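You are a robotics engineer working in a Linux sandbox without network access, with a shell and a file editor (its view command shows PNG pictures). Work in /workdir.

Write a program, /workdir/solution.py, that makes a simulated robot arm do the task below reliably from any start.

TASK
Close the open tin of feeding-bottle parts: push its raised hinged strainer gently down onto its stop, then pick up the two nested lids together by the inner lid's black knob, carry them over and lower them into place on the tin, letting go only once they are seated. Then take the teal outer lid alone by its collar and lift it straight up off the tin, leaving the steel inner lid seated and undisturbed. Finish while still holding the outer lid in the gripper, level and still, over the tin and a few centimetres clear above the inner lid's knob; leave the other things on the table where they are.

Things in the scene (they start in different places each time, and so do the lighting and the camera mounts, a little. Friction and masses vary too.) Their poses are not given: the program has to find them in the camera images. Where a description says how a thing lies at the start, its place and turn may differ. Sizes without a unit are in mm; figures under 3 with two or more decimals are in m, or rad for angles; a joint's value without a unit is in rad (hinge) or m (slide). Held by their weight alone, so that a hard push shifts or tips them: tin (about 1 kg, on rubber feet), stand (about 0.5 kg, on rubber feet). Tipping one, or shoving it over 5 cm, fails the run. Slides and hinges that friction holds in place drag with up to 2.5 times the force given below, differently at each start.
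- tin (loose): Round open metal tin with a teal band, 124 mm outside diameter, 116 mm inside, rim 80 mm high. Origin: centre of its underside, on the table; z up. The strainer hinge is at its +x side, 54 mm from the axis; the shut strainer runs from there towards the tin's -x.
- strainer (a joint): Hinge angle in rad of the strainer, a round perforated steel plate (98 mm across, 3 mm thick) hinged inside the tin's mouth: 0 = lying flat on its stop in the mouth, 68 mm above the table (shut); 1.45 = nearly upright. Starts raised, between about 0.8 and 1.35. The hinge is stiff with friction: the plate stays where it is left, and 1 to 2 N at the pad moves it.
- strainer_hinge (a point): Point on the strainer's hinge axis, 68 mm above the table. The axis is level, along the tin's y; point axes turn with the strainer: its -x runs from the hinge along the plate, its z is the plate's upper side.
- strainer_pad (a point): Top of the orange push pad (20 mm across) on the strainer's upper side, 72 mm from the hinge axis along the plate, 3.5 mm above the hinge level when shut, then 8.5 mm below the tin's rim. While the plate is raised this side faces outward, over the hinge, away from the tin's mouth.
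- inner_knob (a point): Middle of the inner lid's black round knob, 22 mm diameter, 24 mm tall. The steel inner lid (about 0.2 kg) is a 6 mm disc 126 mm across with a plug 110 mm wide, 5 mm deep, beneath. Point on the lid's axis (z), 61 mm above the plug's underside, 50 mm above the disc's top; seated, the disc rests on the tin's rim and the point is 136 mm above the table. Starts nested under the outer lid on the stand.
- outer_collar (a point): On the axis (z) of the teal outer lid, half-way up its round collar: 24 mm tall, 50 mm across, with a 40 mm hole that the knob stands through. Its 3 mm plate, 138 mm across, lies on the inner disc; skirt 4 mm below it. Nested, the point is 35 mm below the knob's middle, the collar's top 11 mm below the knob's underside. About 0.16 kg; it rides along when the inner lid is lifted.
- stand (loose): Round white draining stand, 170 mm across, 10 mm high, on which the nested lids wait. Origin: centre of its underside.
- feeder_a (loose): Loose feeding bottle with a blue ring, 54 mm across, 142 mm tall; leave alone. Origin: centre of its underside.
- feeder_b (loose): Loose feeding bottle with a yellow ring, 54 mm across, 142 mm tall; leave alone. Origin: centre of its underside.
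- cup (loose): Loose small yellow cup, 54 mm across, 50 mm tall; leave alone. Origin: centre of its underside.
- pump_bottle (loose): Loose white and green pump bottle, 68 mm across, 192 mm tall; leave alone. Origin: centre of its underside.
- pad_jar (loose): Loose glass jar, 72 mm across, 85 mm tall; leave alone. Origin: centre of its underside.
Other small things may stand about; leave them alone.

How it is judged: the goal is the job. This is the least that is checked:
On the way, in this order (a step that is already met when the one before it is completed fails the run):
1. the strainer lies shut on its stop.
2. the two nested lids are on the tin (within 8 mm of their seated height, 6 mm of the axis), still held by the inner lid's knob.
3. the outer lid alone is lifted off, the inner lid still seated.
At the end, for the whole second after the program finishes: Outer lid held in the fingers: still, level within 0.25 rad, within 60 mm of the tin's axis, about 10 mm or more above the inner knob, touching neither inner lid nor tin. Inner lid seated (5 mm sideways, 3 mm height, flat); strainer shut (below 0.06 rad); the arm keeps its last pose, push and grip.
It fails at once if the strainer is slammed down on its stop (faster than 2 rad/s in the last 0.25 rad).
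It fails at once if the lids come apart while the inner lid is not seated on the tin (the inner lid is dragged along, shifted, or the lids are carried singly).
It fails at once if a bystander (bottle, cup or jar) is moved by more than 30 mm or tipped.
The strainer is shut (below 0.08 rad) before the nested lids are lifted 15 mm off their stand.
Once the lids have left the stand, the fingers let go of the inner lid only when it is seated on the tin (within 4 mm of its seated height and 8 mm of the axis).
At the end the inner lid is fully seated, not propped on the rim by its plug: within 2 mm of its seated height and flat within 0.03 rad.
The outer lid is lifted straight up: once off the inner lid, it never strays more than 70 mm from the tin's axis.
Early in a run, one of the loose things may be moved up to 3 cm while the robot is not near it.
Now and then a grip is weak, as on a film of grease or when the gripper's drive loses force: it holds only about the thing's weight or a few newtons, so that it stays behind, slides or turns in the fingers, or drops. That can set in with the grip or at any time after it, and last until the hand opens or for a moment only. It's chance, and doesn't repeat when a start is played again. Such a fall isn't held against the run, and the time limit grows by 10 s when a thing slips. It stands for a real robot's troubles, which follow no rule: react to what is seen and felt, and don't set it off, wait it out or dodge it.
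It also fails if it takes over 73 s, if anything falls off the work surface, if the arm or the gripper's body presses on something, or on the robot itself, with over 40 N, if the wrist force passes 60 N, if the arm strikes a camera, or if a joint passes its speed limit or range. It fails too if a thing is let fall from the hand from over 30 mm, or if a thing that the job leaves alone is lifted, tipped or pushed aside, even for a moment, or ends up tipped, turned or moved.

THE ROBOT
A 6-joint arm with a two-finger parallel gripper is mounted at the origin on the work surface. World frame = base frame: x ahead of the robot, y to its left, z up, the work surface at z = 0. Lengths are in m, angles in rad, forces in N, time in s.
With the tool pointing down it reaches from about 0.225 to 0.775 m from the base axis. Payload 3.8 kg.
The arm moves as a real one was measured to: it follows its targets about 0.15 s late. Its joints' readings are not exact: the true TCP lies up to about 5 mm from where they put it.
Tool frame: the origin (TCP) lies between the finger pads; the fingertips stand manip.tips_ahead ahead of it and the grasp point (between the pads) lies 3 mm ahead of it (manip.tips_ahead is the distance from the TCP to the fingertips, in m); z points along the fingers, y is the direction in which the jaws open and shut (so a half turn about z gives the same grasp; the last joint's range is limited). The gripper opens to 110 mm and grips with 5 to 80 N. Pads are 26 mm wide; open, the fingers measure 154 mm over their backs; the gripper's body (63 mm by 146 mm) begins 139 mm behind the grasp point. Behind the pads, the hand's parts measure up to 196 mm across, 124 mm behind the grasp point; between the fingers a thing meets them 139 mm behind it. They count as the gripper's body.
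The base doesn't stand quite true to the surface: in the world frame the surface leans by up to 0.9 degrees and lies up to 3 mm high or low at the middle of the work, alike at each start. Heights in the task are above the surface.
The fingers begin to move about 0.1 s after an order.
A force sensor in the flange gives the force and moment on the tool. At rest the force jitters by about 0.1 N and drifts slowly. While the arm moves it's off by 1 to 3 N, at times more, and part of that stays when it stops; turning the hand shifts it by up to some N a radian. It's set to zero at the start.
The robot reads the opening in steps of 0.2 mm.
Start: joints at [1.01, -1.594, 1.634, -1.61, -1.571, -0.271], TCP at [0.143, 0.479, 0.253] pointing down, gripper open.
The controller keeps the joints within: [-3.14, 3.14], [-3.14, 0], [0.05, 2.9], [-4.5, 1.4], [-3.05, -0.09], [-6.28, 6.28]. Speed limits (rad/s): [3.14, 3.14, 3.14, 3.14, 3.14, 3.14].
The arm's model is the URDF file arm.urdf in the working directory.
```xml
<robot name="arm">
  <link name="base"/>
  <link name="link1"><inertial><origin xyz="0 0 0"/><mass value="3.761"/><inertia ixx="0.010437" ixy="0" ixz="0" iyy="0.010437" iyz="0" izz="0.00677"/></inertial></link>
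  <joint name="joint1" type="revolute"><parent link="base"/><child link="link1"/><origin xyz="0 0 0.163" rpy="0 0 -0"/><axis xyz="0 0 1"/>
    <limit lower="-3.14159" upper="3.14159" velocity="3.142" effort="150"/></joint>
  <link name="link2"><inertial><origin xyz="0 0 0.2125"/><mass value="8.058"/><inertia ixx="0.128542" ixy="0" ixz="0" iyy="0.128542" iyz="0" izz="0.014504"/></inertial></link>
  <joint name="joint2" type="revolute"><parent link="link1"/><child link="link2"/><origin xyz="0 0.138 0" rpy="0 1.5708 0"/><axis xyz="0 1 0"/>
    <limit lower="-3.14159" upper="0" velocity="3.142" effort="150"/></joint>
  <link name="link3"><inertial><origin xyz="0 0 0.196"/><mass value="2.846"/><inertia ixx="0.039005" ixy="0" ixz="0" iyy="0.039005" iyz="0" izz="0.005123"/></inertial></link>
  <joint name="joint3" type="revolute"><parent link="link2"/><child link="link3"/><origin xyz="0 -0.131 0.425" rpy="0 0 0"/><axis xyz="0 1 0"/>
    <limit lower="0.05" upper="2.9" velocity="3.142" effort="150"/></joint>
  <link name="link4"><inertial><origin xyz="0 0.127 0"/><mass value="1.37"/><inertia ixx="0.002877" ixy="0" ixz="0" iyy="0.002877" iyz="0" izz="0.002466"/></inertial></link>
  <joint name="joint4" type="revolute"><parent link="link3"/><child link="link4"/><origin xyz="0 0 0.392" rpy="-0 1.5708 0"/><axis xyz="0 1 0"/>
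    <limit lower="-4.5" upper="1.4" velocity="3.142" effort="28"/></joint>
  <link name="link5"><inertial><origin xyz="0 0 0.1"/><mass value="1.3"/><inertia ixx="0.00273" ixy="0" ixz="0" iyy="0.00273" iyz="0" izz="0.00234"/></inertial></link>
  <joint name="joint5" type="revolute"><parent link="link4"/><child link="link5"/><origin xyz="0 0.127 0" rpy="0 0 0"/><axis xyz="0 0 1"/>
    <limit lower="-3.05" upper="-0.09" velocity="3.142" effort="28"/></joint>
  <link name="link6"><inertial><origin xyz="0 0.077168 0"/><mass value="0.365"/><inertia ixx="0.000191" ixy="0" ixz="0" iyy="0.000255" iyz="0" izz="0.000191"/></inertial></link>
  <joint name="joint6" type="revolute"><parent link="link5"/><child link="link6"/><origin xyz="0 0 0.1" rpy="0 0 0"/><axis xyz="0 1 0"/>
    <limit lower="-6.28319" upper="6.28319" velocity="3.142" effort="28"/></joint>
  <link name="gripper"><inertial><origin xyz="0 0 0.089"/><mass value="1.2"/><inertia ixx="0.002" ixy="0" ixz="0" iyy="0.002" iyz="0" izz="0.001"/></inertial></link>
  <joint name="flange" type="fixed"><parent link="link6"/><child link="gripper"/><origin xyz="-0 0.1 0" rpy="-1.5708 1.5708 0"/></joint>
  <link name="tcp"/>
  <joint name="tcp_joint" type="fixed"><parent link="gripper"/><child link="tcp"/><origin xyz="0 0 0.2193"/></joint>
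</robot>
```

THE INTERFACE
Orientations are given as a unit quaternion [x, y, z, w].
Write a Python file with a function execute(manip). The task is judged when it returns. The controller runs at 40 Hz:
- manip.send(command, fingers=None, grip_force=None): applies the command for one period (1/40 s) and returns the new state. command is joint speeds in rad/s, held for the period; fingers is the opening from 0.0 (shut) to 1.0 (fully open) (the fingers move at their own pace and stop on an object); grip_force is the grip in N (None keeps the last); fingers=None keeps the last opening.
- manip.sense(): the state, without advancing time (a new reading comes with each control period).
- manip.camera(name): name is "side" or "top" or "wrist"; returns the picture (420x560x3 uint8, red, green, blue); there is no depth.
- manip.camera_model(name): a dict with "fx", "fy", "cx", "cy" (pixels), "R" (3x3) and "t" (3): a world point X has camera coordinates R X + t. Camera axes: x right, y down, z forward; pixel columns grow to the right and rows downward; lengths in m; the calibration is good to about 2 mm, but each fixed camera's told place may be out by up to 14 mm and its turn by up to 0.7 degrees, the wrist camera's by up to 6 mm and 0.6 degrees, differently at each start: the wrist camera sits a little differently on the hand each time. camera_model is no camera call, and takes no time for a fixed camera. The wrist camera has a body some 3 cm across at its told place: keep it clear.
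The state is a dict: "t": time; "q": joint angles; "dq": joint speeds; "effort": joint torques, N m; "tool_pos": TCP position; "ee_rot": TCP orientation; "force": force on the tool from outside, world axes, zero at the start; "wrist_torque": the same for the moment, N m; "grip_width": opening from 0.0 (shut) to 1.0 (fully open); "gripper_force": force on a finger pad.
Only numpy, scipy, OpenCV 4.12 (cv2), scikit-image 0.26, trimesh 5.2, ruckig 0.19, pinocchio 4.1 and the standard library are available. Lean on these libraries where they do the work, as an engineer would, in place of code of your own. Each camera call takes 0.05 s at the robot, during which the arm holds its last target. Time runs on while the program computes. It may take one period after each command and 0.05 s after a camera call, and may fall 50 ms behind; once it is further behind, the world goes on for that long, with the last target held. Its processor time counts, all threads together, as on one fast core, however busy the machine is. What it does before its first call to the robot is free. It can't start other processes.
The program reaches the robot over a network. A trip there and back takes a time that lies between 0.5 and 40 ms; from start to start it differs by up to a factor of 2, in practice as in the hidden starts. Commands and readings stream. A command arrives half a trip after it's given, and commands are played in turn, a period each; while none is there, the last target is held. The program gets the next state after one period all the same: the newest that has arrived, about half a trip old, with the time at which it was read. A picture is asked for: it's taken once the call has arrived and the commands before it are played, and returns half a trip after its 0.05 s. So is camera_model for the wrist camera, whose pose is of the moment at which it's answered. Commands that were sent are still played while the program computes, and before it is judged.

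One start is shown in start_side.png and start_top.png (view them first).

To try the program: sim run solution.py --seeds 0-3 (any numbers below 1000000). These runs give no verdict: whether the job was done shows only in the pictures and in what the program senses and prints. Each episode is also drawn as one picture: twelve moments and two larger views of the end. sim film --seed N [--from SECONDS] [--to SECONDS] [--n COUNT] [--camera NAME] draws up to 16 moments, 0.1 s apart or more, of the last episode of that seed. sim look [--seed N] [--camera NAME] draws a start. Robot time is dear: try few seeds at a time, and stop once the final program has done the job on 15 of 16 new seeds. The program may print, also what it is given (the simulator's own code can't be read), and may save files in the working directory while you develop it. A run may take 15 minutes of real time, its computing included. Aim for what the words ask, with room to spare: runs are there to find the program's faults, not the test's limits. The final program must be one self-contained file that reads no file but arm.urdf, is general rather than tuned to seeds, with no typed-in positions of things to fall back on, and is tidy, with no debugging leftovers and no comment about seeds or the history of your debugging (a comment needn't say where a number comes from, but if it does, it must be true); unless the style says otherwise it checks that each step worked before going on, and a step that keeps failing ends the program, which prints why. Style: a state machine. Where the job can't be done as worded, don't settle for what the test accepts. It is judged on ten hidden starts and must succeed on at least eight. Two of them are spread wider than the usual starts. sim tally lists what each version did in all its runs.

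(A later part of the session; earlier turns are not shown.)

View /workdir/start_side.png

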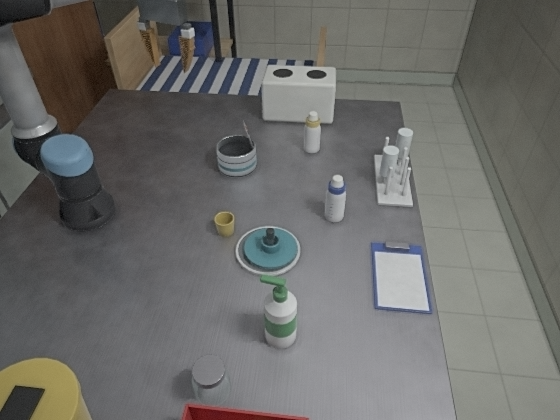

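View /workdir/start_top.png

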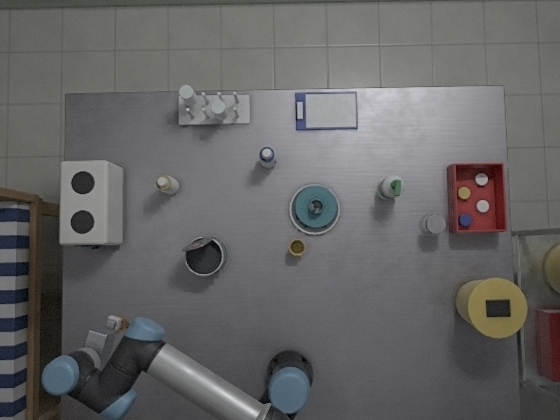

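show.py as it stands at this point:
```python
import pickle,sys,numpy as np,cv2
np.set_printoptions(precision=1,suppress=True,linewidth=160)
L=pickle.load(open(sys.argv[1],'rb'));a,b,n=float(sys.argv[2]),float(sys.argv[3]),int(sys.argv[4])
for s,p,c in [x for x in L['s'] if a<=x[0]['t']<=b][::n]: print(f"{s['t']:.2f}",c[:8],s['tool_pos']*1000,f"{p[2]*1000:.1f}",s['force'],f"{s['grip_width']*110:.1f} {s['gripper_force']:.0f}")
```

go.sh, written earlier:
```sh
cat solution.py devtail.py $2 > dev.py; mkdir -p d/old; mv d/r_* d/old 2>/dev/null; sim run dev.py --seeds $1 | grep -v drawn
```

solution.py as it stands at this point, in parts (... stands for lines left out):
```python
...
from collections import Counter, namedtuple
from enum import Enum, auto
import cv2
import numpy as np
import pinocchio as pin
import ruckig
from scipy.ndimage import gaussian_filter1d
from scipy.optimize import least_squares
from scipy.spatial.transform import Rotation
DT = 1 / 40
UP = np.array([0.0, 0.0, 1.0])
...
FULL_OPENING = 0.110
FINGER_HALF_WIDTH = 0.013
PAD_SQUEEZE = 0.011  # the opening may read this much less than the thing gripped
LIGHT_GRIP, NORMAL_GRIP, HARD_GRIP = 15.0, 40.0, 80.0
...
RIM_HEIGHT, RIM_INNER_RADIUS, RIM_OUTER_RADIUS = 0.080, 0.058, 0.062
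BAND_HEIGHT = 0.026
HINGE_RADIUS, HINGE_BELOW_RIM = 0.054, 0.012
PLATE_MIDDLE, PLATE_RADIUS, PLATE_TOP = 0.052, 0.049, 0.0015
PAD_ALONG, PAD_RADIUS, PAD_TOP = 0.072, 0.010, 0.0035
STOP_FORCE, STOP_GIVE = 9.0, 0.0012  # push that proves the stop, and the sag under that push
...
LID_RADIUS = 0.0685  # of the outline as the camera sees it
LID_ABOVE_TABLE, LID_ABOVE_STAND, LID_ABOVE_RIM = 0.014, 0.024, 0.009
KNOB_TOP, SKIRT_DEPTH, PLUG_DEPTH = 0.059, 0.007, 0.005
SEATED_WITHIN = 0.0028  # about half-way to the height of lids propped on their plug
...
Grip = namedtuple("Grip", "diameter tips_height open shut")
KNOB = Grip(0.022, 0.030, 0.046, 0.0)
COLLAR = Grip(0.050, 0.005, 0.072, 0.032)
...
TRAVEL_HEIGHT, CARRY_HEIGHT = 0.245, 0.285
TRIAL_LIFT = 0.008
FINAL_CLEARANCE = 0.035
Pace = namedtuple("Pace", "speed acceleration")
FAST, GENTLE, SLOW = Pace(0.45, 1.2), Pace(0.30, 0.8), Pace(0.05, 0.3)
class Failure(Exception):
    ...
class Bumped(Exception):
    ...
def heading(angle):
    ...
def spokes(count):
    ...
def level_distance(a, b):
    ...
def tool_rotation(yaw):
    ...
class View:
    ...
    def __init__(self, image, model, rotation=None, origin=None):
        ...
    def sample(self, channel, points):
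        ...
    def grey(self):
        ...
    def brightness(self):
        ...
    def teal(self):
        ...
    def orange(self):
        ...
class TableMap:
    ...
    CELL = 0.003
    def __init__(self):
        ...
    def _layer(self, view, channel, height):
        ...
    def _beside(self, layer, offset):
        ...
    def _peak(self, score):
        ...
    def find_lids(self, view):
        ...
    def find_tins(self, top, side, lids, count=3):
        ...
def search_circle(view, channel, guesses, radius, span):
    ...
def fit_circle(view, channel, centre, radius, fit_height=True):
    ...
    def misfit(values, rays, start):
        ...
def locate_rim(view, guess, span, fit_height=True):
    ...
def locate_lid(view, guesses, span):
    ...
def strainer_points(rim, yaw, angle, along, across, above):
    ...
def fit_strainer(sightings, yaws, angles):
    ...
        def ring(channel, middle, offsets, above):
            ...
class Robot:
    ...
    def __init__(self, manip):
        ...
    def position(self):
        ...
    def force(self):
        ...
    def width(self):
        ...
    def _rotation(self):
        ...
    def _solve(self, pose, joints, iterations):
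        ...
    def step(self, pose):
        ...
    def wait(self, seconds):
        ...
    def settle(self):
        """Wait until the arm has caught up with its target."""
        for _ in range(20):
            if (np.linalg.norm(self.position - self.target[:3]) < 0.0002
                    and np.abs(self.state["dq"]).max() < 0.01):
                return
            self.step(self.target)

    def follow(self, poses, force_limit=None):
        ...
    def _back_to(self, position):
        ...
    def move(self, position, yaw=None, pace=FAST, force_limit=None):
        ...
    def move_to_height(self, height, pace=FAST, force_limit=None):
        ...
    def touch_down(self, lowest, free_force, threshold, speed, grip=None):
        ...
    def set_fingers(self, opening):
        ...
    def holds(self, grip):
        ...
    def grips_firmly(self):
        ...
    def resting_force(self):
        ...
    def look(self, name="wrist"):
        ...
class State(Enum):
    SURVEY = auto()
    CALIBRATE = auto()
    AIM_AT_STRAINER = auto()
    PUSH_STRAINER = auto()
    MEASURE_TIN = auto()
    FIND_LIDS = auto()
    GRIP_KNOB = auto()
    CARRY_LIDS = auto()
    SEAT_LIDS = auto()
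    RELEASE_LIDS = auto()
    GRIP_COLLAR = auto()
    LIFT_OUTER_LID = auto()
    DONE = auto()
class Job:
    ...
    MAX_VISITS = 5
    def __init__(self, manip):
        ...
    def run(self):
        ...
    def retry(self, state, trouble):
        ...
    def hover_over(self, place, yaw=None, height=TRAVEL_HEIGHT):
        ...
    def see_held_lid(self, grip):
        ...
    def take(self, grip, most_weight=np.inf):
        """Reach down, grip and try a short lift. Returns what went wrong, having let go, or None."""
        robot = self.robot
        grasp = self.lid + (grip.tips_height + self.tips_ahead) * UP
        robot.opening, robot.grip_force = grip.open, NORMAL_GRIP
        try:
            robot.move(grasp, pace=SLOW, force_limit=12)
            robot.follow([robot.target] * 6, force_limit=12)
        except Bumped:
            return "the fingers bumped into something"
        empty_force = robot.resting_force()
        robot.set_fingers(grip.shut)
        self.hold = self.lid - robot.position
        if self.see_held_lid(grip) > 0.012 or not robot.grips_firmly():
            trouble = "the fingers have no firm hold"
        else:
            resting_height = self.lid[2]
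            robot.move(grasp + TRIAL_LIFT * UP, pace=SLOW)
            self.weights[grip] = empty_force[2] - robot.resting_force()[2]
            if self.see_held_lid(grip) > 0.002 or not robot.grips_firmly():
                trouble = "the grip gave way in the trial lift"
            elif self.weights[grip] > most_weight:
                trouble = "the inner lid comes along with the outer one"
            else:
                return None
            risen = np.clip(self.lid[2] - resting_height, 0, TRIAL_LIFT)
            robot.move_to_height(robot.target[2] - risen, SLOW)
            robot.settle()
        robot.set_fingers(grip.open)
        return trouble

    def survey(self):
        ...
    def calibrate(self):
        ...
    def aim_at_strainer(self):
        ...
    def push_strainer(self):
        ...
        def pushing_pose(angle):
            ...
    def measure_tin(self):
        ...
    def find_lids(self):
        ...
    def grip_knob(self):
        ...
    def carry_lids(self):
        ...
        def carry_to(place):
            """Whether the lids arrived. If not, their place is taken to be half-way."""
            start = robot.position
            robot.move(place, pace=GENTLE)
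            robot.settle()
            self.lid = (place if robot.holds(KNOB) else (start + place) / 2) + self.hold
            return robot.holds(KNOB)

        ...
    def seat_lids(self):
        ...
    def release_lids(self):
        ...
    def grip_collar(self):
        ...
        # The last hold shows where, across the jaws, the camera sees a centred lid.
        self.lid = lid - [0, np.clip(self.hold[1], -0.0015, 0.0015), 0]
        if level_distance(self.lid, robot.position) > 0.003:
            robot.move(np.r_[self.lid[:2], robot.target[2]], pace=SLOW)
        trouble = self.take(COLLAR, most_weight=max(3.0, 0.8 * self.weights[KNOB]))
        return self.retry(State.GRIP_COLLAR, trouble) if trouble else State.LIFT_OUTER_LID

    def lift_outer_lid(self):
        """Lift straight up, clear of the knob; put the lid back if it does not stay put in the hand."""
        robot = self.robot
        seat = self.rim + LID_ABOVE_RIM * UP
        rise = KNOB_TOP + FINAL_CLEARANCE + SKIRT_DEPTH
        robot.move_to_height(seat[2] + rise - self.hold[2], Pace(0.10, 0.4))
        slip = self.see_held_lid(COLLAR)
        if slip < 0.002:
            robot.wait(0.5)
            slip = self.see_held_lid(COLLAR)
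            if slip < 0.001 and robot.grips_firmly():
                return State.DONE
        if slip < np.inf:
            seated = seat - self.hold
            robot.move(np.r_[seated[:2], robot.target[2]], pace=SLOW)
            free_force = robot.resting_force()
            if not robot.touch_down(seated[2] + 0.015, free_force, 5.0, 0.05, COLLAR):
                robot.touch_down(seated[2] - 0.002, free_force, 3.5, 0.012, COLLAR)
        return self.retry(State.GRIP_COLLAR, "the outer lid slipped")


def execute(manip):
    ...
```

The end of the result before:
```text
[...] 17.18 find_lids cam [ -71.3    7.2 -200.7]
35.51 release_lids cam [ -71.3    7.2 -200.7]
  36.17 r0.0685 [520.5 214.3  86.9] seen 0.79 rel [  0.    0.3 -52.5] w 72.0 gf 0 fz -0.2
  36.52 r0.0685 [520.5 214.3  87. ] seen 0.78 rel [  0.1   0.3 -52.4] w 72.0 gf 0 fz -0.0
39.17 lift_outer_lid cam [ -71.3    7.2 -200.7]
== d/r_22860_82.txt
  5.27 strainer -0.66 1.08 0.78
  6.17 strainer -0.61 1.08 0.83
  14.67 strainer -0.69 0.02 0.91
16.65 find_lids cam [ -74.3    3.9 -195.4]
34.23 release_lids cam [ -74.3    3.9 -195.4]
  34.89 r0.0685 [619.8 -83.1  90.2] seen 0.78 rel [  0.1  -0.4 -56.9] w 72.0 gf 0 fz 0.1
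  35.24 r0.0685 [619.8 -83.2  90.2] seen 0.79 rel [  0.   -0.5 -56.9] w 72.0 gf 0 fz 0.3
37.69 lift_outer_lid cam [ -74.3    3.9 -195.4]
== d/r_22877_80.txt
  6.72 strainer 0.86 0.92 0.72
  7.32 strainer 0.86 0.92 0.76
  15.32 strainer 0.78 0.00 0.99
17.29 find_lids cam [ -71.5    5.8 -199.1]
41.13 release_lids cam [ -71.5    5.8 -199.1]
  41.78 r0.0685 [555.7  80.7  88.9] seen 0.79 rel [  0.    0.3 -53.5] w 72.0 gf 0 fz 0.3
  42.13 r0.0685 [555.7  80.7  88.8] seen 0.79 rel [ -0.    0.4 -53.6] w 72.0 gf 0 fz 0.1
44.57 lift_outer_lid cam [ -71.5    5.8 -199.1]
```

```bash
cd /workdir; for f in d/r_22718_150 d/r_22877_80 d/r_22860_82; do echo $f; sed -n '/grip_knob/,/release/p' $f.txt; done; python3 show.py d/r_22860_82.pkl 21 28.5 6; sim film --seed 16 --from 6.5 --to 15 --n 12 --camera side
```

```text
d/r_22718_150
19.71 grip_knob cam [ -75.3    7.5 -199.2]
  20.81 circ r0.0685 [541.8 111.6  23.6] seen 0.78 rel [  0.1  -0.1 -96.8] w 46.0 gf 0 fz 0.2
  22.91 circ r0.0685 [541.8 111.4  23.8] seen 0.68 rel [ -0.   -0.2 -51.8] w 18.3 gf 17 fz 0.2
23.46 grip_knob cam [ -75.3    7.5 -199.2]
  24.26 circ r0.0685 [541.8 111.5  23.6] seen 0.78 rel [ -0.1   0.1 -96.1] w 46.0 gf 0 fz 0.0
  26.17 circ r0.0685 [541.8 111.3  23.8] seen 0.68 rel [  0.   -0.2 -51.8] w 16.4 gf 40 fz 0.3
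  27.79 circ r0.0685 [541.5 111.3  31.4] seen 0.68 rel [ -0.   -0.2 -51.9] w 16.4 gf 40 fz -4.5
27.79 carry_lids cam [ -75.3    7.5 -199.2]
  31.44 circ r0.058 [ 646.8 -149.5   81.4] seen 0.97 rel [   4.  -189.4 -203.2] w 16.4 gf 40 fz -4.3
34.49 seat_lids cam [ -75.3    7.5 -199.2]
  34.99 circ r0.0685 [ 642.5 -150.1  136.5] seen 0.68 rel [ -0.3  -0.1 -52.3] w 16.4 gf 40 fz -4.1
  37.32 touch None lowest 0.1527
  37.82 circ r0.0685 [ 642.4 -150.1   99.4] seen 0.68 rel [ -0.3  -0.1 -52.6] w 16.4 gf 40 fz -4.3
  39.83 touch 0.14293819158373797 lowest 0.1389
  39.85 circ r0.0685 [ 642.7 -150.5   90.7] seen 0.68 rel [ -0.3  -0.4 -52.2] w 16.4 gf 40 fz 5.6
39.85 release_lids cam [ -75.3    7.5 -199.2]
d/r_22877_80
18.52 grip_knob cam [ -71.5    5.8 -199.1]
  19.62 circ r0.0685 [ 429.1 -218.1   24.1] seen 0.78 rel [ -1.    0.7 -96.7] w 46.0 gf 0 fz 0.4
  21.52 circ r0.0685 [ 428.8 -218.    23.9] seen 0.69 rel [ -0.3   0.1 -52.2] w 18.3 gf 40 fz -0.2
  23.15 circ r0.0685 [ 428.7 -217.8   28.1] seen 0.68 rel [ -0.3   0.2 -55.8] w 16.4 gf 40 fz -3.7
24.6 grip_knob cam [ -71.5    5.8 -199.1]
  25.4 circ r0.0685 [ 428.9 -218.1   24.5] seen 0.78 rel [  0.2  -0.3 -99.5] w 46.0 gf 0 fz -0.7
  27.38 circ r0.0685 [ 428.7 -218.    24. ] seen 0.68 rel [ -0.2   0.1 -52.5] w 16.4 gf 40 fz 0.3
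  29.0 circ r0.0685 [ 428.4 -217.7   31.7] seen 0.67 rel [ -0.3   0.2 -52.5] w 16.4 gf 40 fz -3.6
29.0 carry_lids cam [ -71.5    5.8 -199.1]
  32.81 circ r0.058 [555.   78.   79.5] seen 0.71 rel [  -0.6  187.7 -205.2] w 16.4 gf 40 fz -3.7
35.86 seat_lids cam [ -71.5    5.8 -199.1]
  36.36 circ r0.0685 [555.2  80.6 133.8] seen 0.68 rel [ -0.3   0.2 -53.4] w 16.4 gf 40 fz -3.4
  38.63 touch None lowest 0.1518
  39.13 circ r0.0685 [555.2  80.5  98.1] seen 0.68 rel [ -0.3   0.2 -53.3] w 16.4 gf 40 fz -3.1
  41.11 touch 0.14239542005017364 lowest 0.1377
  41.13 circ r0.0685 [555.6  80.7  89.3] seen 0.68 rel [ -0.2   0.4 -53. ] w 16.4 gf 40 fz 7.1
41.13 release_lids cam [ -71.5    5.8 -199.1]
d/r_22860_82
17.62 grip_knob cam [ -74.3    3.9 -195.4]
  19.12 circ r0.0685 [611.4 165.9  24.9] seen 0.78 rel [ -0.1  -0.1 -96.3] w 46.0 gf 0 fz 0.2
  21.02 circ r0.0685 [611.3 165.7  24.8] seen 0.70 rel [ -0.   -0.2 -52.1] w 18.3 gf 40 fz 0.0
  22.66 circ r0.0685 [611.1 165.7  32.3] seen 0.70 rel [ -0.1  -0.2 -52.2] w 18.3 gf 40 fz -4.0
22.66 carry_lids cam [ -74.3    3.9 -195.4]
  26.08 circ r0.058 [623.5 -82.9  80.8] seen 0.97 rel [   3.9 -190.1 -203.8] w 16.4 gf 40 fz -3.8
29.13 seat_lids cam [ -74.3    3.9 -195.4]
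  29.63 circ r0.0685 [619.6 -82.7 131.5] seen 0.69 rel [ -0.1  -0.  -56.9] w 16.4 gf 40 fz -3.7
  31.76 touch None lowest 0.1566
  32.26 circ r0.0685 [619.6 -82.6  99. ] seen 0.70 rel [ -0.    0.  -56.9] w 13.7 gf 80 fz -3.7
  34.21 touch 0.14711208330782283 lowest 0.1426
  34.23 circ r0.0685 [619.7 -83.1  90.4] seen 0.70 rel [ -0.1  -0.4 -56.6] w 13.7 gf 80 fz 6.4
34.23 release_lids cam [ -74.3    3.9 -195.4]
21.00 grip_kno [611.4 165.9  76.9] 76.9 [-2.1 -1.2  0.1] 18.3 40
21.21 grip_kno [611.4 165.9  76.9] 77.7 [-1.5 -1.  -1. ] 18.3 40
21.36 grip_kno [611.  165.8  78.1] 82.2 [-2.1 -1.4 -3.7] 18.3 40
21.51 grip_kno [611.1 165.9  82. ] 84.8 [-1.7 -1.3 -4. ] 18.3 40
21.66 grip_kno [611.2 165.9  84.2] 84.9 [-2.1 -1.3 -3.7] 18.3 40
21.81 grip_kno [611.1 165.8  84.4] 84.9 [-2.1 -1.1 -4. ] 18.3 40
21.96 grip_kno [611.1 165.9  84.5] 84.9 [-1.8 -1.1 -3.8] 18.3 40
22.11 grip_kno [611.1 165.8  84.5] 84.9 [-1.9 -1.2 -3.8] 18.3 40
22.26 grip_kno [611.1 165.8  84.5] 84.9 [-1.8 -1.1 -3.7] 18.3 40
22.41 grip_kno [611.1 165.8  84.5] 84.9 [-1.9 -1.2 -3.7] 18.3 40
22.56 grip_kno [611.1 165.9  84.5] 84.9 [-1.9 -1.1 -3.8] 18.3 40
22.76 carry_li [611.1 165.8  84.5] 85.0 [-1.8 -1.4 -4. ] 18.3 40
22.91 carry_li [611.  165.8  85.5] 93.0 [-2.  -1.1 -5. ] 16.4 40
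23.06 carry_li [610.9 165.8  96.2] 118.5 [-1.6 -1.6 -5.8] 16.4 40
23.21 carry_li [611.2 165.8 123.5] 159.9 [-2.6 -1.4 -5.8] 16.4 40
23.36 carry_li [611.6 165.9 164.2] 204.9 [-2.2 -1.8 -4.8] 16.4 40
23.51 carry_li [611.9 165.9 208.6] 247.4 [-2.2 -2.4 -3.6] 16.4 40
23.66 carry_li [611.9 165.9 248.7] 274.9 [-1.9 -2.  -3.5] 16.4 40
23.81 carry_li [611.7 165.9 274. ] 284.7 [-2.4 -1.5 -2.7] 16.4 40
23.96 carry_li [611.5 165.8 283. ] 285.0 [-1.7 -1.4 -3.3] 16.4 40
24.11 carry_li [611.3 165.9 284.4] 285.0 [-2.1 -1.1 -4.2] 16.4 40
24.26 carry_li [611.3 165.9 284.5] 285.0 [-1.8 -1.1 -4. ] 16.4 40
24.41 carry_li [611.3 165.9 284.6] 285.0 [-1.9 -0.9 -4. ] 16.4 40
24.56 carry_li [611.3 165.3 284.6] 285.0 [-2.2 -0.4 -4.2] 16.4 40
24.71 carry_li [612.5 157.  284.6] 285.0 [-1.3  0.6 -3.9] 16.4 40
24.86 carry_li [615.6 136.4 284.6] 285.0 [-2.  -1.3 -3.7] 16.4 40
25.01 carry_li [618.5 116.4 284.6] 285.0 [-1.9 -2.8 -3.4] 16.4 40
25.16 carry_li [619.5 108.6 284.6] 285.0 [-1.3 -1.4 -4.1] 16.4 40
25.31 carry_li [619.7 107.4 284.6] 285.0 [-1.8 -1.1 -3.9] 16.4 40
25.46 carry_li [619.7 107.3 284.6] 285.0 [-2.  -1.2 -3.7] 16.4 40
25.61 carry_li [619.7 107.3 284.6] 285.0 [-1.8 -1.3 -3.7] 16.4 40
25.76 carry_li [619.7 107.3 284.6] 285.0 [-1.5 -1.2 -3.8] 16.4 40
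25.91 carry_li [619.7 107.3 284.6] 285.0 [-1.8 -1.2 -3.8] 16.4 40
26.06 carry_li [619.7 107.3 284.6] 285.0 [-1.9 -1.2 -3.6] 16.4 40
26.26 carry_li [619.7 107.2 284.6] 285.0 [-1.7 -0.9 -3.6] 16.4 40
26.41 carry_li [619.7 102.7 284.6] 285.0 [-1.9 -0.2 -3.9] 16.4 40
26.56 carry_li [619.8  83.9 284.6] 285.0 [-2.7 -0.  -4. ] 16.4 40
26.71 carry_li [620.   48.7 284.6] 285.0 [-3.  -0.6 -3.6] 16.4 40
26.86 carry_li [620.1   5.3 284.6] 285.0 [-1.3 -1.5 -4.3] 16.4 40
27.01 carry_li [620.1 -36.8 284.6] 285.0 [-2.8 -2.5 -3. ] 16.4 40
27.16 carry_li [619.9 -66.7 284.5] 285.0 [-2.5 -2.7 -3.7] 16.4 40
27.31 carry_li [619.8 -79.9 284.5] 285.0 [-2.3 -2.  -3.8] 16.4 40
27.46 carry_li [619.7 -82.4 284.5] 285.0 [-2.2 -0.9 -3.9] 16.4 40
27.61 carry_li [619.7 -82.7 284.6] 285.0 [-2.2 -0.9 -3.8] 16.4 40
27.76 carry_li [619.7 -82.7 284.6] 285.0 [-2.3 -1.1 -3.8] 16.4 40
27.91 carry_li [619.7 -82.7 284.5] 282.9 [-2.2 -0.9 -3.4] 16.4 40
28.06 carry_li [619.9 -82.7 280. ] 266.4 [-1.7 -1.5 -2.4] 16.4 40
28.21 carry_li [620.1 -82.8 261.5] 234.5 [-2.  -1.6 -1.7] 16.4 40
28.36 carry_li [620.  -82.8 230.7] 204.1 [-2.9 -0.8 -3.6] 16.4 40
picture: /workdir/pics/part_0_16.png
```

View /workdir/pics/part_0_16.png

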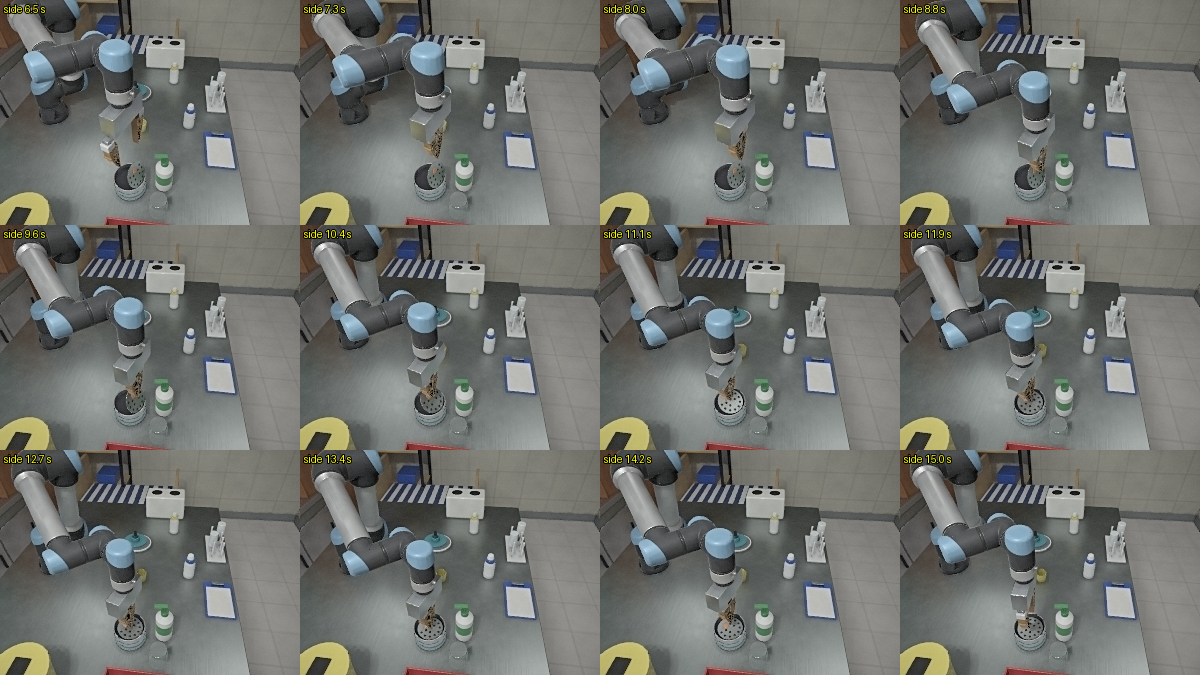

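```bash
cd /workdir; python3 - <<'E'
s=open('solution.py').read()
def rep(a,b):
    global s
    assert s.count(a)==1,a
    s=s.replace(a,b)
rep("""self.target[:3]) < 0.0002
                    and np.abs(self.state["dq"]).max() < 0.01):""","""self.target[:3]) < 0.001
                    and np.abs(self.state["dq"]).max() < 0.005):""")
rep("""            robot.move(place, pace=GENTLE)
            robot.settle()
""","""            robot.move(place, pace=GENTLE)
""")
open('solution.py','w').write(s)
E
cat > inj1.py <<'E'
_I=dict(done=set(),n=0,keep=None)
def _drop(r,key,w):
    if key not in _I['done']:
        _I['done'].add(key);_I['n']=14;_I['keep']=r.opening;r.opening=w;print('inject',key,_t(),r.position*1000)
def INJECT(r,j,cur):
    if _I['n']:
        _I['n']-=1
        if not _I['n']: r.opening=_I['keep']
    COND(r,j,cur)
def COND(r,j,cur):
    if cur=='carry_lids' and r.position[2]>.28 and level_distance(r.position,j.lid)>.05: _drop(r,'carry',.03)
    if cur=='lift_outer_lid' and r.position[2]>.20: _drop(r,'collar',.056)
E
bash go.sh 0-2 inj1.py
```

```text
seed 0: ran (57.72 s, 0.17 s of it while the program computed)
  peaks (forces smoothed over 0.04 s; joint_speed as a share of its limit): {'wrist_N': 11.99, 'joint_speed': 0.54}
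  printed:
    inject carry 26.69 [516.7 -79.9 284.6]
    27.3 s: the lids fell; going to FIND_LIDS
    32.8 s: the fingers have no firm hold; going to GRIP_KNOB
    inject collar 49.26 [511.7 255.6 202.2]
    49.7 s: the outer lid slipped; going to GRIP_COLLAR
    Done: the outer lid is held above the closed tin.
    d/r_23075_255 56.37
seed 1: ran (44.18 s, 0.14 s of it while the program computed)
  peaks (forces smoothed over 0.04 s; joint_speed as a share of its limit): {'wrist_N': 11.73, 'joint_speed': 0.54}
  printed:
    inject carry 25.56 [602.5 215.6 284.6]
    26.5 s: the lids fell; going to FIND_LIDS
    27.7 s: the lids are not seen well from here; going to FIND_LIDS
    32.5 s: the fingers have no firm hold; going to GRIP_KNOB
    35.9 s: the fingers have no firm hold; going to GRIP_KNOB
    39.4 s: the fingers have no firm hold; going to GRIP_KNOB
    42.9 s: the fingers have no firm hold; going to GRIP_KNOB
    Stopped: GRIP_KNOB keeps failing; last trouble: the fingers have no firm hold
    d/r_22986_223 42.88
seed 2: ran (54.7 s, 0.13 s of it while the program computed)
  peaks (forces smoothed over 0.04 s; joint_speed as a share of its limit): {'wrist_N': 12.63, 'joint_speed': 0.53}
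  printed:
    inject carry 23.35 [ 533.8 -183.7  284.8]
    23.9 s: the lids fell; going to FIND_LIDS
    24.9 s: the lids are not seen well from here; going to FIND_LIDS
    29.8 s: the fingers have no firm hold; going to GRIP_KNOB
    inject collar 46.24 [433.   95.5 201.7]
    46.7 s: the outer lid slipped; going to GRIP_COLLAR
    Done: the outer lid is held above the closed tin.
    d/r_23071_96 53.35
3 run
```

```bash
cd /workdir; for f in d/r_22986_223 d/r_23075_255 d/r_23071_96; do echo $f; sed -n '/carry_lids/,$p' $f.txt|head -42; done; python3 -c "
import pickle,cv2,numpy as np
R=[]
for f in ('d/r_22986_223','d/r_23075_255','d/r_23071_96'):
    L=pickle.load(open(f+'.pkl','rb'));I=[x for x in L['im'] if x[0]>24 and x[1] in('find_lids','grip_knob')];k=max(i for i,x in enumerate(I) if x[1]=='find_lids');R.append(np.hstack([x[3] for x in I[k:k+3]]))
cv2.imwrite('d/z.png',np.vstack(R)[...,::-1])"
```

View /workdir/d/z.png

```text
d/r_22986_223
23.78 carry_lids cam [ -79.     1.1 -198.5]
26.53 find_lids cam [ -79.     1.1 -198.5]
  27.68 circ r0.0685 [533.4 197.6  16.4] seen 0.81 rel [ -66.6   80.4 -228.6] w 110.1 gf 0 fz 0.3
27.68 find_lids cam [ -79.     1.1 -198.5]
  28.71 circ r0.0685 [534.8 199.2  15.9] seen 0.97 rel [  -2.3   12.3 -229.1] w 110.1 gf 0 fz -0.3
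28.71 grip_knob cam [ -79.     1.1 -198.5]
  29.88 circ r0.0685 [534.9 199.   16.4] seen 0.79 rel [  0.1  -0.1 -95.6] w 46.0 gf 0 fz 0.1
  31.91 circ r0.0685 [534.8 198.9  17.1] seen 0.68 rel [ -0.1  -0.2 -51.3] w 0.4 gf 0 fz 0.4
32.47 grip_knob cam [ -79.     1.1 -198.5]
  33.34 circ r0.0685 [534.9 199.   16.3] seen 0.79 rel [ -0.   -0.1 -96.2] w 46.0 gf 0 fz 0.1
  35.39 circ r0.0685 [534.8 198.9  17.1] seen 0.68 rel [ -0.1  -0.1 -51.2] w 0.4 gf 0 fz 0.3
35.94 grip_knob cam [ -79.     1.1 -198.5]
  36.82 circ r0.0685 [534.9 198.9  16.5] seen 0.78 rel [ -0.   -0.  -95.7] w 46.0 gf 0 fz -0.4
  38.84 circ r0.0685 [534.8 198.8  17.1] seen 0.68 rel [ -0.2  -0.1 -51.5] w 0.4 gf 0 fz 0.4
39.39 grip_knob cam [ -79.     1.1 -198.5]
  40.27 circ r0.0685 [534.9 198.9  16.3] seen 0.78 rel [ -0.1   0.  -96.2] w 46.0 gf 0 fz -0.3
  42.32 circ r0.0685 [534.8 198.9  17.1] seen 0.67 rel [ -0.1  -0.1 -51.2] w 0.4 gf 0 fz 0.5
d/r_23075_255
24.92 carry_lids cam [ -80.4    5.  -198.2]
27.32 find_lids cam [ -80.4    5.  -198.2]
  28.34 circ r0.0685 [507.3  21.3  13.3] seen 0.95 rel [  -7.8   55.2 -231.8] w 110.1 gf 0 fz 0.1
28.34 grip_knob cam [ -80.4    5.  -198.2]
  30.12 circ r0.0685 [508.4  20.9  14.2] seen 0.78 rel [  1.1  -0.4 -95.1] w 46.0 gf 0 fz 0.2
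  32.24 circ r0.0685 [508.9  21.3  13.1] seen 0.70 rel [  0.5   0.4 -53.1] w 18.6 gf 15 fz -0.2
32.8 grip_knob cam [ -80.4    5.  -198.2]
  33.67 circ r0.0685 [509.   21.7  13.1] seen 0.78 rel [  0.    0.3 -96. ] w 46.0 gf 0 fz -0.3
  35.62 circ r0.0685 [508.9  21.7  13.1] seen 0.70 rel [ -0.    0.1 -51.9] w 16.4 gf 40 fz -0.2
  36.5 circ r0.0685 [508.7  21.8  20.8] seen 0.68 rel [ -0.   0. -52.] w 16.4 gf 40 fz -4.0
36.5 carry_lids cam [ -80.4    5.  -198.2]
  38.65 circ r0.058 [508.7 256.5  78.4] seen 0.90 rel [  -3.5  191.1 -206.3] w 16.4 gf 40 fz -4.0
40.7 seat_lids cam [ -80.4    5.  -198.2]
  40.98 circ r0.0685 [511.9 255.6 133.7] seen 0.70 rel [ -0.1   0.2 -52.5] w 16.4 gf 40 fz -3.5
  42.8 touch None lowest 0.1499
  43.08 circ r0.0685 [512.  255.6  97. ] seen 0.72 rel [ -0.1   0.2 -52.3] w 16.4 gf 40 fz -3.4
  44.58 touch 0.1400148409003505 lowest 0.1358
  44.66 circ r0.0685 [511.9 255.8  87.8] seen 0.72 rel [ -0.2   0.3 -52.2] w 16.4 gf 40 fz 5.2
44.66 release_lids cam [ -80.4    5.  -198.2]
  45.31 circ r0.0685 [511.7 255.8  87.7] seen 0.79 rel [ -0.4   0.2 -52.3] w 72.0 gf 0 fz 0.1
45.31 grip_collar cam [ -80.4    5.  -198.2]
  45.66 circ r0.0685 [511.7 255.8  87.7] seen 0.79 rel [ -0.4   0.3 -52.4] w 72.0 gf 0 fz 0.2
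  47.21 circ r0.0685 [511.6 254.2  87.6] seen 0.72 rel [ -0.1  -1.4 -27.1] w 44.6 gf 40 fz 0.6
  48.08 circ r0.0685 [511.5 254.1  95.4] seen 0.73 rel [ -0.1  -1.4 -27.1] w 44.6 gf 40 fz -2.1
48.08 lift_outer_lid cam [ -80.4    5.  -198.2]
  49.71 circ r0.0685 [515.6 258.4 167.4] seen 0.14 rel [  3.9   2.9 -48.2] w 55.9 gf 0 fz -0.7
49.71 grip_collar cam [ -80.4    5.  -198.2]
  50.27 circ r0.0685 [513.7 254.9  87.7] seen 0.91 rel [   2.    -0.7 -127.9] w 72.0 gf 0 fz -0.4
  53.34 circ r0.0685 [513.6 254.8  87.7] seen 0.72 rel [ -0.1  -1.4 -27. ] w 44.6 gf 40 fz 0.3
  54.19 circ r0.0685 [513.5 254.9  95.3] seen 0.72 rel [ -0.2  -1.4 -27.2] w 44.6 gf 40 fz -1.9
54.19 lift_outer_lid cam [ -80.4    5.  -198.2]
  55.82 circ r0.0685 [513.5 254.9 188.3] seen 0.73 rel [ -0.1  -1.4 -27.1] w 44.6 gf 40 fz -1.9
  56.37 circ r0.0685 [513.5 254.9 188.5] seen 0.72 rel [ -0.1  -1.4 -27. ] w 44.6 gf 40 fz -1.6
d/r_23071_96
21.57 carry_lids cam [ -81.1    6.5 -201.1]
23.93 find_lids cam [ -81.1    6.5 -201.1]
  24.93 circ r0.0685 [ 444.  -107.8   11.7] seen 0.88 rel [ -58.5   48.1 -233.3] w 110.1 gf 0 fz 0.3
24.93 find_lids cam [ -81.1    6.5 -201.1]
  25.9 circ r0.0685 [ 444.6 -106.9   13.3] seen 0.97 rel [  -2.5    6.1 -231.8] w 110.1 gf 0 fz -0.0
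25.9 grip_knob cam [ -81.1    6.5 -201.1]
  27.07 circ r0.0685 [ 444.4 -105.9   13.2] seen 0.79 rel [ -0.2   1.  -96.2] w 46.0 gf 0 fz 0.1
  29.23 circ r0.0685 [ 444.1 -104.7   13.4] seen 0.70 rel [ -0.2   1.2 -51.7] w 18.6 gf 15 fz -0.4
29.78 grip_knob cam [ -81.1    6.5 -201.1]
  30.66 circ r0.0685 [ 444.3 -105.    12.9] seen 0.79 rel [  0.1  -0.3 -96.5] w 46.0 gf 0 fz -0.2
  32.61 circ r0.0685 [ 444.1 -104.4   13.1] seen 0.69 rel [ -0.2   0.6 -51.7] w 16.4 gf 40 fz -0.3
  33.48 circ r0.0685 [ 443.8 -104.2   20.9] seen 0.70 rel [ -0.2   0.7 -51.7] w 16.4 gf 40 fz -4.1
33.48 carry_lids cam [ -81.1    6.5 -201.1]
  35.41 circ r0.058 [431.   94.6  77.3] seen 0.78 rel [  -1.9  188.4 -207.4] w 16.4 gf 40 fz -3.9
37.46 seat_lids cam [ -81.1    6.5 -201.1]
  37.73 circ r0.0685 [432.6  97.  133. ] seen 0.71 rel [ -0.2   0.8 -52.2] w 16.4 gf 40 fz -3.4
  39.87 touch None lowest 0.1485
  40.14 circ r0.0685 [432.6  96.3  96.1] seen 0.69 rel [ -0.2   0.8 -52.2] w 16.4 gf 40 fz -3.8
  41.57 touch 0.13954985343235782 lowest 0.1346
  41.62 circ r0.0685 [433.   96.4  87.5] seen 0.69 rel [ -0.2   0.9 -52. ] w 16.4 gf 40 fz 6.2
41.62 release_lids cam [ -81.1    6.5 -201.1]
  42.27 circ r0.0685 [433.   96.3  87.2] seen 0.79 rel [ -0.1   0.8 -52.4] w 72.0 gf 0 fz -0.0
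42.27 grip_collar cam [ -81.1    6.5 -201.1]
  42.62 circ r0.0685 [433.   96.3  87.3] seen 0.79 rel [ -0.1   0.8 -52.3] w 72.0 gf 0 fz -0.1
  44.19 circ r0.0685 [432.9  95.5  87.1] seen 0.72 rel [ -0.1   0.1 -27.2] w 44.6 gf 40 fz 0.7
  45.07 circ r0.0685 [432.8  95.6  95.1] seen 0.72 rel [ -0.1   0.1 -27.1] w 44.6 gf 40 fz -1.9
45.07 lift_outer_lid cam [ -81.1    6.5 -201.1]
  46.72 circ r0.0685 [435.5  94.9  88.2] seen 0.86 rel [   2.5   -0.6 -126.2] w 53.0 gf 0 fz -0.6
46.72 grip_collar cam [ -81.1    6.5 -201.1]
  47.27 circ r0.0685 [435.4  94.9  87.1] seen 0.88 rel [   2.4   -0.6 -127.3] w 72.0 gf 0 fz -0.4
  50.35 circ r0.0685 [435.1  94.8  87.2] seen 0.72 rel [ -0.4   0.1 -26.9] w 44.9 gf 40 fz 0.5
  51.17 circ r0.0685 [435.   94.9  95. ] seen 0.72 rel [ -0.3   0.1 -26.9] w 44.9 gf 40 fz -2.0
51.17 lift_outer_lid cam [ -81.1    6.5 -201.1]
  52.8 circ r0.0685 [435.   94.8 187.2] seen 0.72 rel [ -0.3   0.1 -26.9] w 44.9 gf 40 fz -2.2
  53.35 circ r0.0685 [435.   94.8 187.4] seen 0.72 rel [ -0.3   0.1 -26.8] w 44.9 gf 40 fz -2.2
```

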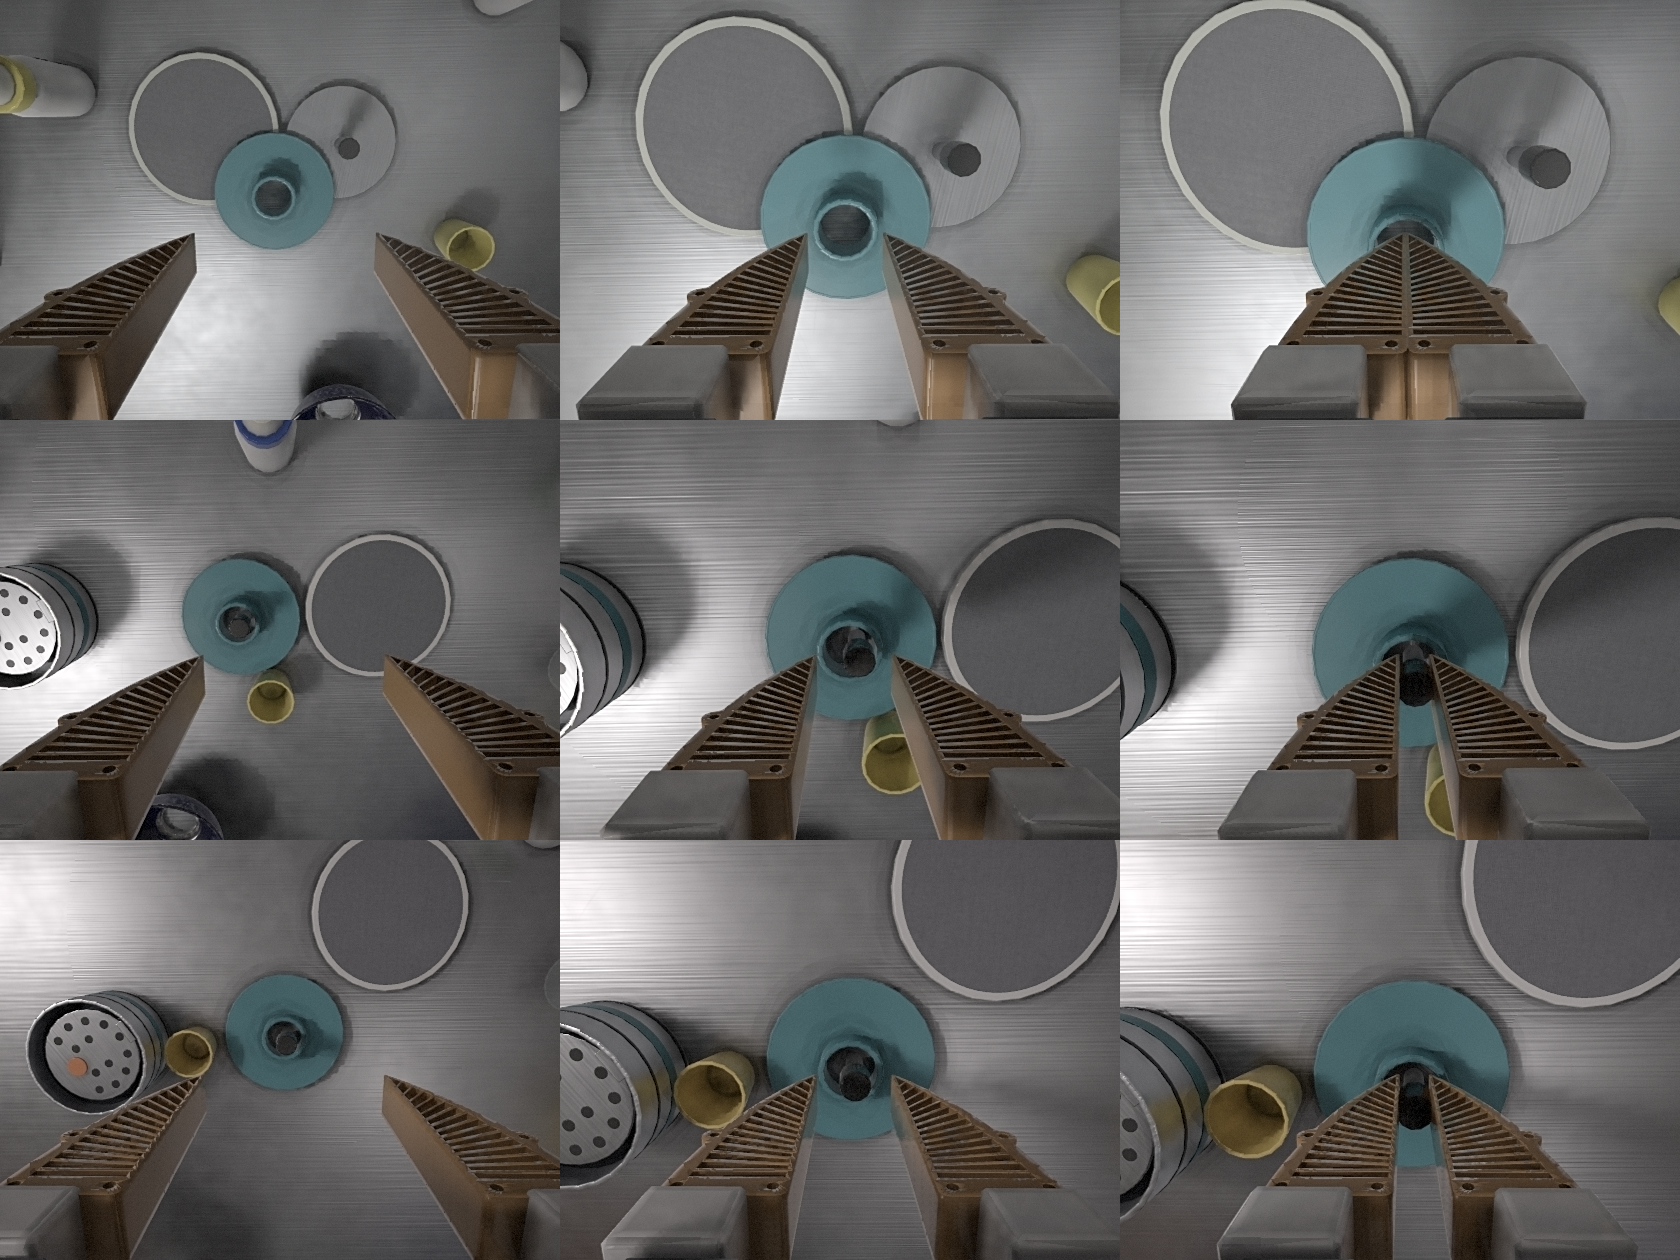

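```bash
cd /workdir; python3 - <<'E'
s=open('solution.py').read()
def rep(a,b):
    global s
    assert s.count(a)==1,a
    s=s.replace(a,b)
rep("""        if self.see_held_lid(grip) > 0.012 or not robot.grips_firmly():
""","""        if not robot.holds(grip):
            trouble = f"the fingers shut to {1000 * robot.width:.0f} mm, not on the lid's handle"
        elif self.see_held_lid(grip) > 0.012 or not robot.grips_firmly():
""")
open('solution.py','w').write(s)
E
head -9 inj1.py > inj0.py; cat inj0.py | tail -3
cat inj0.py - > inj2.py <<'E'
def COND(r,j,cur):
    if cur=='carry_lids' and 'tilt' not in _I['done']: pass
_c=Job.carry_lids
def _cl(self):
    r=self.robot
    if 'tilt' not in _I['done']:
        _I['done'].add('tilt');d=TILT; r.move(r.target[:3]+d,pace=GENTLE);r.move(r.target[:3]-[0,0,.005],pace=SLOW);r.set_fingers(.07);r.wait(.3);self.lid=self.lid+d
        return State.FIND_LIDS
    return _c(self)
Job.carry_lids=_cl
E
(cat inj2.py; echo "TILT=np.array([-.1,0,0])") > inj2a.py;(cat inj2.py; echo "TILT=np.array([0,-.1,0])") > inj2b.py
cat inj0.py - > inj3.py <<'E'
def COND(r,j,cur):
    if cur=='seat_lids' and r.position[2]<.17: _drop(r,'seat',.03)
    if cur=='seat_lids' and 'seat' in _I['done'] and j.visits[State.SEAT_LIDS]==1: pass
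    if cur=='carry_lids' and j.visits[State.SEAT_LIDS]==1 and 'off' not in _I['done']: _I['done'].add('off'); j.rim=j.rim+[.0045,0,0]
E
for a in "3 inj2a.py" "11 inj3.py" "6 inj2b.py"; do bash go.sh $a; sed -n '/carry_lids/,/grip_collar/p' d/r_*.txt; done
```

```text
        _I['n']-=1
        if not _I['n']: r.opening=_I['keep']
    COND(r,j,cur)
seed 3: ran (47.45 s, 0.08 s of it while the program computed)
  peaks (forces smoothed over 0.04 s; joint_speed as a share of its limit): {'wrist_N': 11.96, 'joint_speed': 0.53}
  printed:
    14.0 s: the strainer does not lie shut; going to AIM_AT_STRAINER
    22.1 s: the strainer does not lie shut; going to AIM_AT_STRAINER
    30.1 s: the strainer does not lie shut; going to AIM_AT_STRAINER
    38.1 s: the strainer does not lie shut; going to AIM_AT_STRAINER
    46.1 s: the strainer does not lie shut; going to AIM_AT_STRAINER
    Stopped: AIM_AT_STRAINER keeps failing; last trouble: the strainer does not lie shut
    d/r_23196_229 46.1
1 run
seed 11: ran (52.59 s, 0.14 s of it while the program computed)
  peaks (forces smoothed over 0.04 s; joint_speed as a share of its limit): {'wrist_N': 12.11, 'joint_speed': 0.54}
  printed:
    inject seat 31.82 [ 509.8 -173.   169.7]
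    32.3 s: the lids fell; going to FIND_LIDS
    Done: the outer lid is held above the closed tin.
    d/r_23372_172 51.23
1 run
25.42 carry_lids cam [ -81.7    8.9 -201.2]
  28.1 circ r0.058 [ 512.9 -174.6   79.4] seen 0.82 rel [   3.7 -192.2 -205.3] w 18.3 gf 40 fz -3.0
30.15 seat_lids cam [ -81.7    8.9 -201.2]
  30.43 circ r0.0685 [ 508.7 -171.7  134.1] seen 0.72 rel [ -0.5   0.6 -53. ] w 18.3 gf 40 fz -3.2
  32.0 touch None lowest 0.1514
  32.27 circ r0.0685 [ 509.5 -171.    87.9] seen 0.74 rel [ -0.4   2.1 -75.3] w 30.1 gf 0 fz 0.3
32.27 find_lids cam [ -81.7    8.9 -201.2]
  33.38 circ r0.0685 [ 509.7 -172.8   88. ] seen 1.00 rel [   0.9   -1.  -157. ] w 110.1 gf 0 fz -0.3
33.38 grip_knob cam [ -81.7    8.9 -201.2]
  34.33 circ r0.0685 [ 509.6 -172.2   88. ] seen 0.79 rel [ -0.1   0.6 -96.1] w 46.0 gf 0 fz 0.7
  36.26 circ r0.0685 [ 509.6 -171.3   88.5] seen 0.72 rel [  0.1   0.9 -51.5] w 18.3 gf 40 fz -0.0
  37.13 circ r0.0685 [ 509.4 -171.    95.9] seen 0.72 rel [  0.    1.1 -51.7] w 18.3 gf 40 fz -4.0
37.13 carry_lids cam [ -81.7    8.9 -201.2]
37.79 seat_lids cam [ -81.7    8.9 -201.2]
  38.12 circ r0.0685 [ 509.3 -171.3  135.3] seen 0.71 rel [  0.    1.1 -51.7] w 18.3 gf 40 fz -3.8
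  40.54 touch None lowest 0.1501
  40.82 circ r0.0685 [ 513.7 -172.4   98.2] seen 0.72 rel [  0.    1.1 -51.5] w 18.3 gf 40 fz -3.3
  41.97 touch 0.1433374275748744 lowest 0.1359
  42.02 circ r0.0685 [ 515.7 -172.8   91.5] seen 0.63 rel [  1.8   0.7 -51.5] w 18.3 gf 40 fz 4.7
  43.12 touch None lowest 0.1373
  44.02 circ r0.0685 [ 515.3 -172.4   96.6] seen 0.65 rel [  1.6   1.  -47.4] w 16.4 gf 40 fz -3.6
  44.6 touch None lowest 0.1457
  44.6 circ r0.0685 [ 513.8 -172.3   96.9] seen 0.64 rel [  1.6   1.  -47.1] w 13.7 gf 80 fz -3.5
  45.73 touch 0.13782582903330218 lowest 0.1314
  45.77 circ r0.0685 [ 513.4 -172.3   91. ] seen 0.63 rel [  1.    1.1 -46.7] w 13.7 gf 80 fz 5.6
45.77 release_lids cam [ -81.7    8.9 -201.2]
  46.42 circ r0.0685 [ 513.4 -172.5   88.2] seen 0.70 rel [  1.1   1.  -49.6] w 72.0 gf 0 fz 0.1
46.42 grip_collar cam [ -81.7    8.9 -201.2]
seed 6: ran (46.77 s, 0.07 s of it while the program computed)
  peaks (forces smoothed over 0.04 s; joint_speed as a share of its limit): {'wrist_N': 11.52, 'joint_speed': 0.54}
  printed:
    Done: the outer lid is held above the closed tin.
    d/r_23486_77 45.42
1 run
30.9 carry_lids cam [ -77.9    6.2 -195.3]
  33.55 circ r0.058 [636.9  78.2  80.6] seen 0.76 rel [  -3.7  190.2 -203.8] w 18.6 gf 40 fz -4.1
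35.6 seat_lids cam [ -77.9    6.2 -195.3]
  35.88 circ r0.0685 [641.1  79.9 137.6] seen 0.65 rel [  0.5   2.  -50.6] w 18.6 gf 40 fz -3.8
  38.21 touch None lowest 0.1503
  38.48 circ r0.0685 [640.5  78.   99.1] seen 0.68 rel [  0.5   2.  -50.7] w 18.6 gf 40 fz -3.7
  39.71 touch 0.14282817383061733 lowest 0.1363
  39.76 circ r0.0685 [641.4  76.3  91.7] seen 0.69 rel [  1.1   0.3 -50.8] w 18.3 gf 40 fz 1.8
39.76 release_lids cam [ -77.9    6.2 -195.3]
  40.41 circ r0.0685 [641.4  75.3  89.6] seen 0.79 rel [  1.2  -0.7 -53.2] w 72.0 gf 0 fz 0.0
40.41 grip_collar cam [ -77.9    6.2 -195.3]
```

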